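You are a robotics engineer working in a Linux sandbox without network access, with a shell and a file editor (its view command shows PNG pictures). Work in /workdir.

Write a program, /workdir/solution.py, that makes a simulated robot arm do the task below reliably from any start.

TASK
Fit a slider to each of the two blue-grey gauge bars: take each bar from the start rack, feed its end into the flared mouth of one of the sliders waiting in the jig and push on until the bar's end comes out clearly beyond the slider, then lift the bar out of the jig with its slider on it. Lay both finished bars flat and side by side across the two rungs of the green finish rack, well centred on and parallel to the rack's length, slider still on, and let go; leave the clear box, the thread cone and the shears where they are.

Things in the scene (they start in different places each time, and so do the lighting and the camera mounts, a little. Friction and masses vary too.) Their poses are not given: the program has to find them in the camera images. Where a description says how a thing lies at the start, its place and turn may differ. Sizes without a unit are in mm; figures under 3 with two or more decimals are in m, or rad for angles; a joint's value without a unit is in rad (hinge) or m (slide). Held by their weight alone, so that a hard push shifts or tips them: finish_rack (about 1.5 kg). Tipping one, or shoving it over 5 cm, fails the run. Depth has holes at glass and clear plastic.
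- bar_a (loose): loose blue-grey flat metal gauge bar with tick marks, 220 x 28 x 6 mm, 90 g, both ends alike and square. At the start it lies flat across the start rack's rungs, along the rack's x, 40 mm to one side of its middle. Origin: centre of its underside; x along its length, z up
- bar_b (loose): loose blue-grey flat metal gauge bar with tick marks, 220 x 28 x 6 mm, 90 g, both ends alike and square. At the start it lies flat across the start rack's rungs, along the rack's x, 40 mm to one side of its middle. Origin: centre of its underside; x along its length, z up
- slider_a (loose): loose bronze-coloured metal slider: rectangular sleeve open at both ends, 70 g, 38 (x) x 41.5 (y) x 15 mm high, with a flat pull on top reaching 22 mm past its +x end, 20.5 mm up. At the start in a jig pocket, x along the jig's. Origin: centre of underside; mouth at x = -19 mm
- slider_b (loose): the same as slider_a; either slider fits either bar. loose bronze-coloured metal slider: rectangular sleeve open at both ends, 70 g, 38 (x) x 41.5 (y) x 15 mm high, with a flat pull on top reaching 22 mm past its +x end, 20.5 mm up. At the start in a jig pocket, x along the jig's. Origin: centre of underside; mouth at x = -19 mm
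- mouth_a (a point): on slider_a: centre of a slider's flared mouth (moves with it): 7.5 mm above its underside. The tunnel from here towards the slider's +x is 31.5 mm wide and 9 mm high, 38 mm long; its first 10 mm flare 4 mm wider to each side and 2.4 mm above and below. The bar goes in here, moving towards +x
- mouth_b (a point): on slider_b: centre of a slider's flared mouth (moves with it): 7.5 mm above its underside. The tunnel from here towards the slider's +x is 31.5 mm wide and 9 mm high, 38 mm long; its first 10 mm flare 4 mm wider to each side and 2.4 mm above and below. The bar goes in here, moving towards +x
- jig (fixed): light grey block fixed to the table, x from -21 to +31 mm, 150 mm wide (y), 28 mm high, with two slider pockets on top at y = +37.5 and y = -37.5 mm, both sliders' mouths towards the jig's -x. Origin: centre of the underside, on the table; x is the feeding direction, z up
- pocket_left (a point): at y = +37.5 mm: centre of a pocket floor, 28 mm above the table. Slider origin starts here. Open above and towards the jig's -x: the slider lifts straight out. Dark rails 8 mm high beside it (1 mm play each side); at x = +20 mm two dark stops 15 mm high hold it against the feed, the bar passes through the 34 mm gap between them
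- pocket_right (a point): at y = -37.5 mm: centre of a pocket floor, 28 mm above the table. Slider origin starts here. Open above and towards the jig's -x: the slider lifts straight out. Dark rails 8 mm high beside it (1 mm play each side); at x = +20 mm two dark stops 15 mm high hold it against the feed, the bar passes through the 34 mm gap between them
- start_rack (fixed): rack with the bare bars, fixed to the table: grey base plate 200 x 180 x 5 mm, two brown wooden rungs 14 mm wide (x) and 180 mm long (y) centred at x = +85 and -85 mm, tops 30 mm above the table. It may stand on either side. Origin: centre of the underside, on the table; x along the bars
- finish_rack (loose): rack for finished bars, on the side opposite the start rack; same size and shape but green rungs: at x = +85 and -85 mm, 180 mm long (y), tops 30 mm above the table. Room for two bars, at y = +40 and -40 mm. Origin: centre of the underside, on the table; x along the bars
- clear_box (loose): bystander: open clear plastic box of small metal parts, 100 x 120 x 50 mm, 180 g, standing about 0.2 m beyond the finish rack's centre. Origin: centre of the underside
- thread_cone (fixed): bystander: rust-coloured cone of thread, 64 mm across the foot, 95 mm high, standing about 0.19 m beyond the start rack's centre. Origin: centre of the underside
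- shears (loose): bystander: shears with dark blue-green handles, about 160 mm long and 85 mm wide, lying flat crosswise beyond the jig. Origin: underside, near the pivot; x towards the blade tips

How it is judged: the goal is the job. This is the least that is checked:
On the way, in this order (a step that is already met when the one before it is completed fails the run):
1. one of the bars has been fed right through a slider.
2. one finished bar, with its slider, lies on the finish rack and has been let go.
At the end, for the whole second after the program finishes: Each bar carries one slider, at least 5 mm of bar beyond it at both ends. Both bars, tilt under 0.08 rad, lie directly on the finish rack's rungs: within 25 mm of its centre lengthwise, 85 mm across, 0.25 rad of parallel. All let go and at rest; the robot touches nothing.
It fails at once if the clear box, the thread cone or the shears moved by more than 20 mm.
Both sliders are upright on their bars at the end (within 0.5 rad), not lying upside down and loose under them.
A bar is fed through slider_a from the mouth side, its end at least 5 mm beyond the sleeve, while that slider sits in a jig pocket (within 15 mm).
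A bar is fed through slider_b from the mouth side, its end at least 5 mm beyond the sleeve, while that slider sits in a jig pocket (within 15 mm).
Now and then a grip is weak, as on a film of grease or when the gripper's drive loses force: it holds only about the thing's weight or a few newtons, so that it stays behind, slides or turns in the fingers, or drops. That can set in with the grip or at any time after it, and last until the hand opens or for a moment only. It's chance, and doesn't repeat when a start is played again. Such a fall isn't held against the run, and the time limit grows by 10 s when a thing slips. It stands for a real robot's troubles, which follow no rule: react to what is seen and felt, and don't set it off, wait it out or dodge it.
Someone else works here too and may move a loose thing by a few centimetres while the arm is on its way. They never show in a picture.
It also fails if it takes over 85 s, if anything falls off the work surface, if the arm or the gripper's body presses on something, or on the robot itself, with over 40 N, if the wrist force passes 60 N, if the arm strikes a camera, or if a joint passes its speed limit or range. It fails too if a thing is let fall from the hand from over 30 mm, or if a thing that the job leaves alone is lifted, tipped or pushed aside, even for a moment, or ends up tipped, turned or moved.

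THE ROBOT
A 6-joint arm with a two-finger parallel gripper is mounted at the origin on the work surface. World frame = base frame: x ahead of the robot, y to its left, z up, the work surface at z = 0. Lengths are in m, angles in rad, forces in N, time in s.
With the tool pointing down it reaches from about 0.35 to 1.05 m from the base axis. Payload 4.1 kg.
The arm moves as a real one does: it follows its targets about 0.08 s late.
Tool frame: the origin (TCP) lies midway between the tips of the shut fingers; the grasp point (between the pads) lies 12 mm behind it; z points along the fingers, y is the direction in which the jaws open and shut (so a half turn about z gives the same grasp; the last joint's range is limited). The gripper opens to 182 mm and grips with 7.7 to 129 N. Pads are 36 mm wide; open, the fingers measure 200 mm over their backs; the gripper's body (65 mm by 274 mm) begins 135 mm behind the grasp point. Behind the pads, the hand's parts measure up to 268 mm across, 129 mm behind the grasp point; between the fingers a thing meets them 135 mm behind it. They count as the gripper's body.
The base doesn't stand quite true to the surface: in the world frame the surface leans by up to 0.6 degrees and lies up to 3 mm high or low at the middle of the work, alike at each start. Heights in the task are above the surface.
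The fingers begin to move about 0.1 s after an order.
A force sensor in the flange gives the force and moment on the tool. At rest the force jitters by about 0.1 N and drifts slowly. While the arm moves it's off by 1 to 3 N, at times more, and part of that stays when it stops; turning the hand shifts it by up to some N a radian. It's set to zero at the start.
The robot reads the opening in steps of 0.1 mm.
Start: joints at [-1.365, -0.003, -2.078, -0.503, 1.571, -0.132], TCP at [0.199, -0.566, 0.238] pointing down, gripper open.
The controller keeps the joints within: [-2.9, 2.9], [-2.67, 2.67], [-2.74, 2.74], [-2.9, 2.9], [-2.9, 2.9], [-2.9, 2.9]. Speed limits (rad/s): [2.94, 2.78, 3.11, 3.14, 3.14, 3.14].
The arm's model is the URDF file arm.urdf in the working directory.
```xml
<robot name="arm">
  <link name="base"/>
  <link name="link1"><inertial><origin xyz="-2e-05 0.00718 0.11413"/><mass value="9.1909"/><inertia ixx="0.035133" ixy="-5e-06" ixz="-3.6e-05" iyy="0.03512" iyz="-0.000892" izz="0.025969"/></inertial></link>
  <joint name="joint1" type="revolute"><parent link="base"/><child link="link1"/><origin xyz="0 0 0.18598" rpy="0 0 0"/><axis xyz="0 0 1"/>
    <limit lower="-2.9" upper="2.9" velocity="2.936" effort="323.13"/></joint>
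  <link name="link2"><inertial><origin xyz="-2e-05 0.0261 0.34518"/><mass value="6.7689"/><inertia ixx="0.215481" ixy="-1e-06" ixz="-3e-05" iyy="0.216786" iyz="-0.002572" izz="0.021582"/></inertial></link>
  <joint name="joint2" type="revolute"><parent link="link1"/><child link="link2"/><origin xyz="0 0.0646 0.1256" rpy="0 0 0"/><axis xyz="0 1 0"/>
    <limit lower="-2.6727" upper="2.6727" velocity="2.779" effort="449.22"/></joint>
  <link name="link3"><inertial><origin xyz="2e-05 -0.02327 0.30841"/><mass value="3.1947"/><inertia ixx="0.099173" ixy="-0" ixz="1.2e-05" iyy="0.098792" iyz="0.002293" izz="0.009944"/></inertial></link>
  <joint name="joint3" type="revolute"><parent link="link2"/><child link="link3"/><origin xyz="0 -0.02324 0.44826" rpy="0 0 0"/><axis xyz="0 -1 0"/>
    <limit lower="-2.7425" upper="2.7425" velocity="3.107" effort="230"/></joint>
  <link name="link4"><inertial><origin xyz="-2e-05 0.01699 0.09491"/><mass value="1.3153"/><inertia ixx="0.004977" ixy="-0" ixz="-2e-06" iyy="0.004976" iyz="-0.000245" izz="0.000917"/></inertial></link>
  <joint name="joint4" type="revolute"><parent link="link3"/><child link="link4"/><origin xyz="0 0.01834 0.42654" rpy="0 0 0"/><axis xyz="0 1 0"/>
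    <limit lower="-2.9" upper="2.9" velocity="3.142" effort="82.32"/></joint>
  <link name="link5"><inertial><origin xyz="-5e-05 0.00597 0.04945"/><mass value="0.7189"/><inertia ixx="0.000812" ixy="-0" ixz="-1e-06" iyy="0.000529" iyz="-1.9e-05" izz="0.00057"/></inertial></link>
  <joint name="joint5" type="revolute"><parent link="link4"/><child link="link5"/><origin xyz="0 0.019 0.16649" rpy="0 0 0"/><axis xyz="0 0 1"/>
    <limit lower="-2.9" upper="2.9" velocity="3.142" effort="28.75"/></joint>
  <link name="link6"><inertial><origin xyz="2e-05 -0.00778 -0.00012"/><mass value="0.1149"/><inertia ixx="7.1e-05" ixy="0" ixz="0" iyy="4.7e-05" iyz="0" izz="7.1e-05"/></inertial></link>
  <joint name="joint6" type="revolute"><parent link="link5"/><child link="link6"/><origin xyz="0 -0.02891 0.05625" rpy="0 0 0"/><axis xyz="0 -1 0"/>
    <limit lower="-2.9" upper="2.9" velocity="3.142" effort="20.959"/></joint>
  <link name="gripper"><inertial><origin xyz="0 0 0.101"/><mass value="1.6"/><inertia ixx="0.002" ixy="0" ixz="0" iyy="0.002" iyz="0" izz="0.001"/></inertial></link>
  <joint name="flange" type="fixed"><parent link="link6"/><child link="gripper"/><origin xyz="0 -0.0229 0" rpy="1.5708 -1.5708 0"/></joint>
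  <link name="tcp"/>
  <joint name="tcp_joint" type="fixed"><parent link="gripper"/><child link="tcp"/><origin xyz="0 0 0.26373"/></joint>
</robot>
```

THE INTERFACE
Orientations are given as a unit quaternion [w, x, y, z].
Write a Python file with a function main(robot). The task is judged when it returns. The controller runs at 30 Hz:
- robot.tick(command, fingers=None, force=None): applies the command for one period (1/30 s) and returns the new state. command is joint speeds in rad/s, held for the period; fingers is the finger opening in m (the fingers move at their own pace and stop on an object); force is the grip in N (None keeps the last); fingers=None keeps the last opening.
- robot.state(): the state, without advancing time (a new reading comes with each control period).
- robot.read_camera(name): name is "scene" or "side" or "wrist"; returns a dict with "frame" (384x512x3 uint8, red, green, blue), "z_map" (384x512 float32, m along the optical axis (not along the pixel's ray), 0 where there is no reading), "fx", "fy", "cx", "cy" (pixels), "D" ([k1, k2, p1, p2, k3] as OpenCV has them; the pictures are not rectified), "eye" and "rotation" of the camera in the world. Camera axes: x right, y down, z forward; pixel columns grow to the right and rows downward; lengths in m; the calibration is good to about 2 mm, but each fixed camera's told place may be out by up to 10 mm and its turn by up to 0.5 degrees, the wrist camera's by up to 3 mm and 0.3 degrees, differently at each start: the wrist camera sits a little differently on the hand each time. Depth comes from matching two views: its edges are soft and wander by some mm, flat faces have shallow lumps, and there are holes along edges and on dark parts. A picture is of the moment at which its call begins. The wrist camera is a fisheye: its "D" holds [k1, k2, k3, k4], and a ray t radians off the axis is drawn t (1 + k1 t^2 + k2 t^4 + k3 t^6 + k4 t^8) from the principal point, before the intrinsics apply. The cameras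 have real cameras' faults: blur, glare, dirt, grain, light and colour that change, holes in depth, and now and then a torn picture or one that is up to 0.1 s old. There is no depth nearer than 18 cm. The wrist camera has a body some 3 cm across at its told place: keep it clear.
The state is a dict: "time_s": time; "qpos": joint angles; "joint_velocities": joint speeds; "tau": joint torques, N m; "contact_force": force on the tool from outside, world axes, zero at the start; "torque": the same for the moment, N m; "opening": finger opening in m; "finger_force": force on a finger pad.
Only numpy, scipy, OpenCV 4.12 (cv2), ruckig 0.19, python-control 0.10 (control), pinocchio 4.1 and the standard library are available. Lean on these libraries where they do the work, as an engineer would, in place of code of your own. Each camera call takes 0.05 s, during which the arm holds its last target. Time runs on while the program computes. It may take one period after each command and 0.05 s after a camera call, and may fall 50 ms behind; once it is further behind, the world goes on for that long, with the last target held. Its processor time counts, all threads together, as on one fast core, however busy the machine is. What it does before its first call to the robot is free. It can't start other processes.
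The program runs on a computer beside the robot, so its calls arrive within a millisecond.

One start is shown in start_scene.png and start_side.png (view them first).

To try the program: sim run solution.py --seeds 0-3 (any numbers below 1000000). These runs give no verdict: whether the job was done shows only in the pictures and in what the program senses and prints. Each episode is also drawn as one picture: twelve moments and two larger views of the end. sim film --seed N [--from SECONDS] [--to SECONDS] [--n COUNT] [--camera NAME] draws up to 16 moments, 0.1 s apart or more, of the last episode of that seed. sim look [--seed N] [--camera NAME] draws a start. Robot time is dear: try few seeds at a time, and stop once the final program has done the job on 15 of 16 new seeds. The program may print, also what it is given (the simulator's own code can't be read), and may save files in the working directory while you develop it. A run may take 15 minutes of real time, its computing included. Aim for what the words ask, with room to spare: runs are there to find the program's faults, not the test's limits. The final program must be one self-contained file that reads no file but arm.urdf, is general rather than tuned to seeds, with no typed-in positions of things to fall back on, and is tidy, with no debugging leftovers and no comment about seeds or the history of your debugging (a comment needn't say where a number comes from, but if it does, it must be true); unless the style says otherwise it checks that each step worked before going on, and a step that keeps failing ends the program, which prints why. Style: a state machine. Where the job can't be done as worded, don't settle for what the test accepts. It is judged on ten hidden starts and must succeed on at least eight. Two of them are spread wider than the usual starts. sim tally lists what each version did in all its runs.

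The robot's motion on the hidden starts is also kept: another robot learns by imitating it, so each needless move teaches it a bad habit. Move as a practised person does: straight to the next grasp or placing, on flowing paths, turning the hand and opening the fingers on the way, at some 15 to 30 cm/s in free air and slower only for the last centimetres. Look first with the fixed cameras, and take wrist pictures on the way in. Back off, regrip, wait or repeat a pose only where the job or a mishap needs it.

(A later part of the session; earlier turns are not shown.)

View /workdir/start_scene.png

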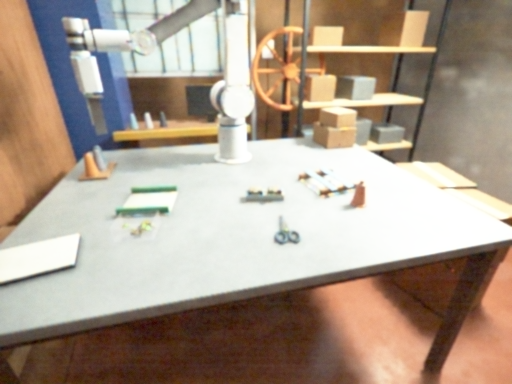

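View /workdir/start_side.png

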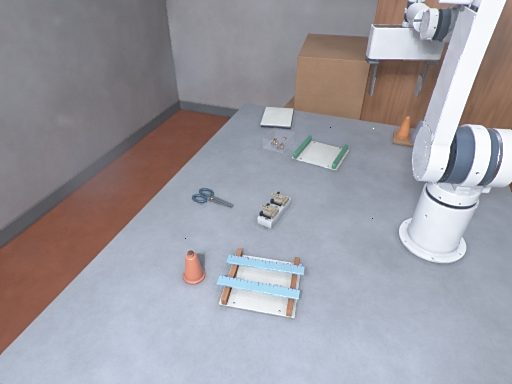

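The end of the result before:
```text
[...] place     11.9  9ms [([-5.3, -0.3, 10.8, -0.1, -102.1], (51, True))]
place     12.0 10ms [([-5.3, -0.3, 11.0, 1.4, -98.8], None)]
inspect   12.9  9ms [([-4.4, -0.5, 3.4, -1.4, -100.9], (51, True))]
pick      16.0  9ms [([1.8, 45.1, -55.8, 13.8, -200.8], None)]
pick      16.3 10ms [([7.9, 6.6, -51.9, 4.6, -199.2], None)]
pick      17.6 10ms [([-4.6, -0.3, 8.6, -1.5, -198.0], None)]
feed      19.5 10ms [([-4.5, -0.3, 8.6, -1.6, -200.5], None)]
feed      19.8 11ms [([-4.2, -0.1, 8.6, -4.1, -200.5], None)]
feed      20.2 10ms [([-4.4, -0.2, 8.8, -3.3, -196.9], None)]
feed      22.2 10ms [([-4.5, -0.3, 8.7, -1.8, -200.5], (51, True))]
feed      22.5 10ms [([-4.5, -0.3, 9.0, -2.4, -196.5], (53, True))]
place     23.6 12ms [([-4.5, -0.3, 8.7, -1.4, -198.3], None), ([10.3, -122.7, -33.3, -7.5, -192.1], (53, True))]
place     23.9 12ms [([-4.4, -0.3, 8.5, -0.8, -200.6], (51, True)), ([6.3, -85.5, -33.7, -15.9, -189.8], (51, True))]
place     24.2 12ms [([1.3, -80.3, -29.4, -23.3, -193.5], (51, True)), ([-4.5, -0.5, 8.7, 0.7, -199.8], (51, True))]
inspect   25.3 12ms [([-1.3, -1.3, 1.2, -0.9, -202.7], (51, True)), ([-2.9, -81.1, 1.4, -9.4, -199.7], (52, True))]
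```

```bash
cd /workdir; cat > dev/d1.py <<'E'
from show import *
ims=[]
for a in sys.argv[1:]:
    k,t=a.split(':');d=min((p for p in load(k)['pics'] if p['name']=='wrist'),key=lambda p:abs(p['state']['time_s']-float(t)))
    cam=S.Camera(d);H=S.KINEMATICS.hand(d['state']['qpos']);pic=S.Picture(cam,d,(H*S.frame(.06)).translation,.3)
    c=cv2.LUT(d['frame'],pic.UNCLIP);bare=pic.valid&(abs(pic.height)<.003);c/=np.median(c[bare],0);r,g,b=cv2.split(cv2.GaussianBlur(c,(0,0),.9));k=(b-r)/(b+r+.1)
    a=[d['frame'][...,::-1]if np.median(d['frame'][bare])>90 else d['frame'][...,::-1]//2*5,cv2.applyColorMap(np.uint8(np.clip(k/.5+.5,0,1)*255),cv2.COLORMAP_TURBO),np.uint8(np.dstack([pic.blue,pic.green,pic.bronze])*255),hmap(d,-.01,.1)]
    ims.append(np.vstack([cv2.resize(x[80:240,170:340],None,fx=2,fy=2) for x in a]))
    print(d['state']['time_s'],[((S.coords(b.pose)*1e3).round(1),b.slider) for b in S.find_bars(pic,S.coords(H)[3])])
cv2.imwrite('pics/s.png',np.hstack(ims))
E
python3 dev/d1.py 81830:11.9 81830:12.0 81830:23.6 81830:23.9
```

View /workdir/pics/s.png

```text
11.8667 [(array([ 432.1, -383.7,   78.2, -254.3,   -3.8]), 0.05050000000000018)]
12.0167 [(array([ 431. , -390.1,   71.2, -253.8,   -3.3]), 0.05000000000000019)]
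23.65 [(array([ 455.4, -267.4,   77.6, -261.2,   -4.8]), None), (array([ 430.2, -387.4,   33.5, -266.3,    1.6]), 0.05200000000000018)]
23.9333 [(array([ 449.3, -306.1,   76.7, -258.3,   -5.5]), 0.05050000000000018), (array([ 429.8, -389. ,   33.2, -273.2,    5.2]), 0.05050000000000018)]
```

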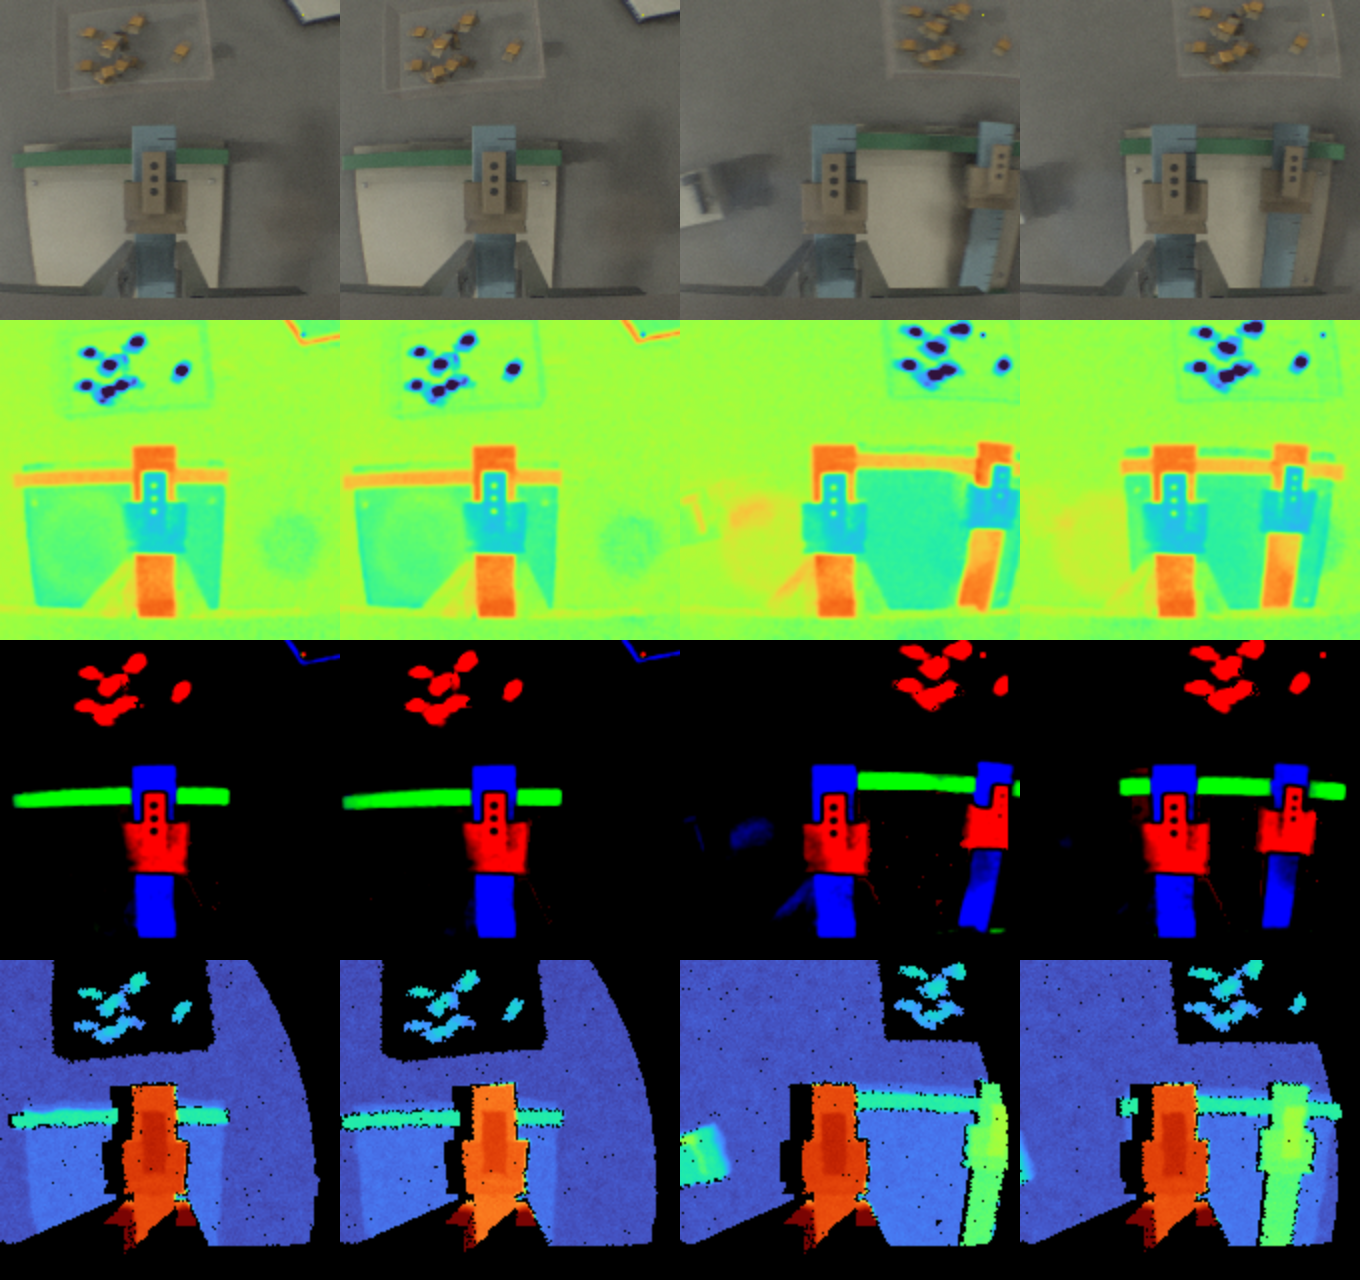

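```bash
cd /workdir; cat > dev/ed.py <<'E'
class Ed:
    def __init__(s,f='/workdir/solution.py'):s.f=f;s.s=open(f).read()
    def rep(s,a,b):
        assert s.s.count(a)==1,(s.s.count(a),a);s.s=s.s.replace(a,b)
    def between(s,a,b,new):
        assert s.s.count(a)==1,a
        i=s.s.index(a);j=s.s.index(b,i);s.s=s.s[:i]+new+s.s[j:]
    def save(s):open(s.f,'w').write(s.s)
E
PYTHONPATH=dev python3 - <<'E'
from ed import Ed
e=Ed()
e.between('        # Shadows on the table','    def level(','''        self.warm = ramp(-coolness, -0.02, 0.03)
        # Shadows on the table can look bronze too, and so can the hand's body, which fills the rows without depth.
        self.bronze = ramp(-coolness, 0.035, 0.085) * (self.height > 0.009)
        self.bronze[np.flatnonzero(self.valid.any(1))[-1]:] = 0

''')
e.between('    not_below = picture','    cover = np.convolve','''    above = cv2.transform(picture.points, pose.inverse().homogeneous[2:3])
    sleeve = np.where(picture.valid, picture.warm * (above > -0.002) * (above < 0.018), picture.bronze)
    cover = picture.sample(sleeve, flanks).mean(1)
''')
e.between('    points = picture.points_of(picture.green','    if len(points) < 80','''    x, y, _, yaw, _ = coords(guess)
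    cells = to_world(picture.level(x, y, RUNG_TOP, yaw), grid(np.arange(0, 0.17, 0.002), np.arange(-0.18, 0.18, 0.002)))
    points = cells[picture.sample(picture.green, cells) > 0.5]
''')
e.rep("RUNG_WIDTH, coords(guess)[3] + np.pi","RUNG_WIDTH, yaw + np.pi")
e.rep('''    def points_of(self, colour, lowest, highest):
        return self.points[self.valid & (colour > 0.5) & (self.height > lowest) & (self.height < highest)]
''','')
e.rep("picture.points_of(picture.blue, 0.003, 0.25)","picture.points[picture.valid & (picture.blue > 0.5) & (picture.height > 0.003) & (picture.height < 0.2)]")
e.s=e.s.replace("cv2.INTER_LINEAR)\n\n\n\n","cv2.INTER_LINEAR)\n\n\n")
e.save()
E
python3 dev/t2.py | grep -E "place|inspect|data" | cut -c1-150; sim run dev/rec.py --seeds 3-6 | grep -v -E "held|drawn"
```

```text
data/r_77935.pkl
place     10.9  8ms [([-5.2, -0.3, 12.1, 3.8, -53.7], (52, True))]
place     11.3  8ms [([-5.3, -0.3, 12.1, 3.2, -54.4], (52, True))]
inspect   12.4  9ms [([-3.2, -1.7, 6.1, -2.3, -56.7], (52, True))]
place     22.1 13ms [([-3.5, -0.3, 6.0, 2.2, -160.3], (51, True)), ([-5.3, -127.2, -36.1, 8.9, -157.9], (53, True))]
place     22.4 13ms [([3.5, -84.2, -34.4, -2.1, -158.9], (52, True)), ([-3.7, -0.4, 6.0, 3.7, -160.2], (52, True))]
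place     22.7 12ms [([2.2, -79.2, -31.3, -1.9, -154.1], (53, True)), ([-3.5, -0.4, 6.0, 3.7, -161.3], (51, True))]
data/r_78201.pkl
place      9.5 10ms [([-4.4, 0.4, 10.1, 5.1, -201.3], (49, True))]
place      9.7 10ms [([-4.5, 0.3, 10.2, 6.3, -199.1], (49, True))]
data/r_79538.pkl
place      9.9 10ms [([-4.8, 2.5, 13.7, 3.4, -3.3], (49, True))]
place     10.2  9ms [([-4.8, 2.1, 13.9, 8.1, -2.3], (49, True))]
inspect   11.3 10ms [([-2.7, 3.7, 8.2, 7.5, -10.0], (49, True))]
data/r_81830.pkl
place     11.4 10ms [([-5.3, -0.2, 10.9, -1.2, -98.7], (51, True))]
place     11.9 11ms [([-5.3, -0.3, 10.8, -0.1, -102.1], (51, True))]
place     12.0 11ms [([-5.3, -0.3, 11.0, 1.4, -98.8], (51, True))]
inspect   12.9  9ms [([-4.4, -0.5, 3.4, -1.4, -100.9], (51, True))]
place     23.6 13ms [([-4.5, -0.3, 8.7, -1.4, -198.3], (51, True)), ([10.3, -122.7, -33.3, -7.5, -192.1], (52, True))]
place     23.9 12ms [([-4.4, -0.3, 8.5, -0.8, -200.6], (51, True)), ([6.3, -85.5, -33.7, -15.9, -189.8], (51, True))]
place     24.2 14ms [([1.3, -80.3, -29.4, -23.3, -193.5], (51, True)), ([-4.5, -0.5, 8.7, 0.7, -199.8], (51, True))]
inspect   25.3 14ms [([-1.3, -1.3, 1.2, -0.9, -202.7], (51, True)), ([-2.9, -81.1, 1.4, -9.4, -199.7], (52, True))]
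seed 3: ran (33.17 s, 0.32 s of it while the program computed)
  peaks (forces smoothed over 0.04 s; joint_speed as a share of its limit): {'wrist_N': 20.9, 'joint_speed': 0.25}
  printed:
      0.0 s  survey
      0.3 s  pick
       grasp 0.2 0 0 0.0
       seen [ 474.9 -343.9   21.2   52.2  203.7]
       seen [ 474.8 -344.2   21.4   45.7  208.1]
      3.3 s  align
       seen [351.7 108.1  24.7  39.4 201.8]
       seen [352.1 107.   24.8  42.8 203. ]
      5.9 s  push
      8.1 s  place
       seen [ 436.6  399.1   23.3 -203.6  202.1]
       seen [ 436.6  399.2   23.7 -205.4  198.5]
     10.8 s  inspect
       laid [ -1.6  40.4  -2.1 -10.4  -1. ] 0.04850000000000018
     11.1 s  pick
       grasp 0.25 -0.02 0 0.0
       seen [ 460.1 -433.3   21.5   22.8  255. ]
       grasp 0.25 0 0 0.0
       seen [ 479.3 -424.    22.    26.9  254.2]
       seen [ 480.  -424.2   22.2   28.6  256.3]
     16.3 s  align
     18.2 s  align failed: the bar has slipped in the fingers
     18.2 s  restage
       seen [ 4.758e+02 -4.206e+02  2.560e+01 -3.000e-01  2.592e+02]
       seen [ 476.2 -420.5   25.4   -3.   258. ]
     22.1 s  pick
       grasp 0.25 0 0 0.0
       seen [ 477.2 -419.7   22.4   -2.9  256. ]
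       seen [ 476.8 -419.8   22.3   -1.8  255.2]
     23.4 s  align
       seen [353.2  32.2  26.2  44.9 248.3]
       seen [353.6  32.   26.1  44.9 249.7]
     26.1 s  push
     28.3 s  place
       seen [ 418.9  319.3   24.6 -196.5  248.8]
       seen [ 418.9  319.6   24.6 -199.1  248. ]
     31.0 s  inspect
       laid [ -1.5 -41.    0.1   4.3  -1.3] 0.04900000000000018
       laid [-1.5 40.8  0.5 -6.4  1.1] 0.04900000000000018
     31.8 s  done: both bars lie on the finish rack with their sliders on
    key 78201
seed 4: ran (27.34 s, 0.24 s of it while the program computed)
  peaks (forces smoothed over 0.04 s; joint_speed as a share of its limit): {'wrist_N': 8.38, 'joint_speed': 0.28}
  printed:
      0.0 s  survey
      0.3 s  pick
       grasp 0.0 0 0 0.0
       seen [ 5.419e+02  2.516e+02  1.750e+01 -2.257e+02 -2.000e-01]
       seen [ 5.421e+02  2.516e+02  1.760e+01 -2.238e+02  5.000e-01]
      5.5 s  align
       seen [ 5.411e+02 -1.401e+02  1.900e+01  1.386e+02 -4.000e-01]
       seen [ 541.  -139.7   18.9  140.9   -1.1]
      7.8 s  push
     10.0 s  place
       seen [ 490.6 -383.6   16.3 -181.    -3.1]
       seen [ 489.6 -384.2   15.5 -184.7   -1.7]
     12.8 s  inspect
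       laid [ -2.4 -40.4   0.1   0.1   5.3] 0.050500000000000184
     13.2 s  pick
       grasp 0.0 0 0 0.0
       seen [ 559.3  333.1   17.7 -212.5   -1.1]
       seen [ 559.5  333.2   18.  -208.7    0.7]
     17.7 s  align
       seen [530.8 -67.   19.3 141.1  -0.8]
       seen [530.4 -66.1  19.1 139.5  -0.9]
     20.2 s  push
     22.4 s  place
       seen [ 505.3 -302.6   18.6 -184.6   -0.7]
       seen [ 504.3 -305.5   16.3 -184.9   -2.5]
       seen [ 504.1 -304.6   15.7 -182.8   -1.6]
     25.1 s  inspect
       laid [-2.6 39.2 -1.2  0.5  2.6] 0.05000000000000018
       laid [ -2.1 -41.3  -1.4  15.1   2.4] 0.05100000000000018
     26.0 s  done: both bars lie on the finish rack with their sliders on
    key 80972
seed 5: ran (25.49 s, 0.33 s of it while the program computed)
  peaks (forces smoothed over 0.04 s; joint_speed as a share of its limit): {'wrist_N': 4.9, 'joint_speed': 0.28}
  printed:
      0.0 s  survey
      0.3 s  pick
       grasp 0.05 0 0 0.0
       seen [ 605.2 -291.1   18.5 -126.8   53. ]
       seen [ 605.  -291.3   18.9 -130.    53.6]
      3.8 s  align
       seen [ 438.  -107.2   22.5  164.8   55.4]
       seen [ 438.3 -109.2   22.5  176.6   55.6]
      5.7 s  push
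      7.9 s  place
       seen [ 570.2  295.8   23.6 -259.    35.2]
       seen [ 570.4  296.6   26.4 -258.    34.6]
       seen [ 570.5  295.8   25.  -257.6   34.7]
     11.8 s  inspect
       laid [-1.7 37.7 -2.3 12.2 -2.3] 0.051000000000000184
     12.1 s  pick
       grasp 0.0 0 0 0.0
       seen [ 584.4 -370.3   27.2 -115.     3.5]
       seen [ 584.2 -369.8   27.2 -120.8    3.4]
     16.3 s  align
       seen [ 451.3 -182.6   35.   173.4   22.7]
       seen [ 451.6 -181.9   34.2  172.2   19.9]
     18.1 s  push
     20.3 s  place
       seen [ 548.1  215.9   30.1 -260.9    0.8]
       seen [ 5.491e+02  2.190e+02  3.020e+01 -2.625e+02  2.000e-01]
     23.3 s  inspect
       laid [ -2.3 -40.4  -0.    1.   -3.5] 0.04950000000000018
       laid [-1.3 37.6 -0.1 18.  -1.2] 0.051000000000000184
     24.1 s  done: both bars lie on the finish rack with their sliders on
    key 80154
seed 6: stopped at 31.90 s: the program stopped with an error, or used up its computing time (31.9 s, 0.25 s of it while the program computed)
  peaks (forces smoothed over 0.04 s; joint_speed as a share of its limit): {'wrist_N': 5.41, 'joint_speed': 0.4}
  printed:
    Traceback (most recent call last):
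      File "/workdir/dev/rec.py", line 22, in main
        def main(robot):go(robot)
                        ~~^^^^^^^
      File "/workdir/dev/rec.py", line 21, in go
        pickle.dump(dict(log=r.log,pics=r.pics),open('/workdir/data/r_%s.pkl'%key,'wb'))
        ~~~~~~~~~~~^^^^^^^^^^^^^^^^^^^^^^^^^^^^^^^^^^^^^^^^^^^^^^^^^^^^^^^^^^^^^^^^^^^^^
    OSError: [Errno 27] File too large
      0.0 s  survey
      0.3 s  pick
       grasp 0.2 0 0 0.0
       seen [497.5 221.4  26.2 -53.2 202. ]
       seen [497.6 221.8  26.  -54.7 197.2]
      5.0 s  align
       seen [ 380.8   12.6   27.6 -109.1  197.4]
       seen [ 378.7   15.5   27.3 -121.9  197.2]
      6.9 s  push
      9.1 s  place
       seen [ 435.9 -276.4   26.7 -100.2  197.1]
       seen [ 433.4 -294.4   24.   -97.5  197.1]
       seen [ 434.5 -279.2   24.   -88.6  199.3]
       seen [ 435.2 -278.2   24.1  -87.8  199.3]
     12.9 s  inspect
     13.9 s  inspect failed: the bar does not lie as it should
     13.9 s  search
       grasp 0.0 0 0 0.0
     16.1 s  pick
       seen None
       seen None
       seen None
       seen None
       seen None
       seen None
     18.5 s  pick failed: no steady sight of the bar
     18.5 s  search
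       grasp 0.0 0 0 0.0
     20.4 s  pick
       seen None
       seen None
       seen None
       seen None
       seen None
       seen None
     22.8 s  pick failed: no steady sight of the bar
     22.8 s  search
       grasp 0.0 0 0 0.0
     24.7 s  pick
       seen None
       seen None
       seen None
       seen None
       seen None
       seen None
     27.1 s  pick failed: no steady sight of the bar
     27.1 s  search
       grasp 0.0 0 0 0.0
     29.0 s  pick
       seen None
       seen None
       seen None
       seen None
       seen None
       seen None
     31.4 s  pick failed: no steady sight of the bar
     31.9 s  giving up in pick: no steady sight of the bar
    key 79603
4 run
```

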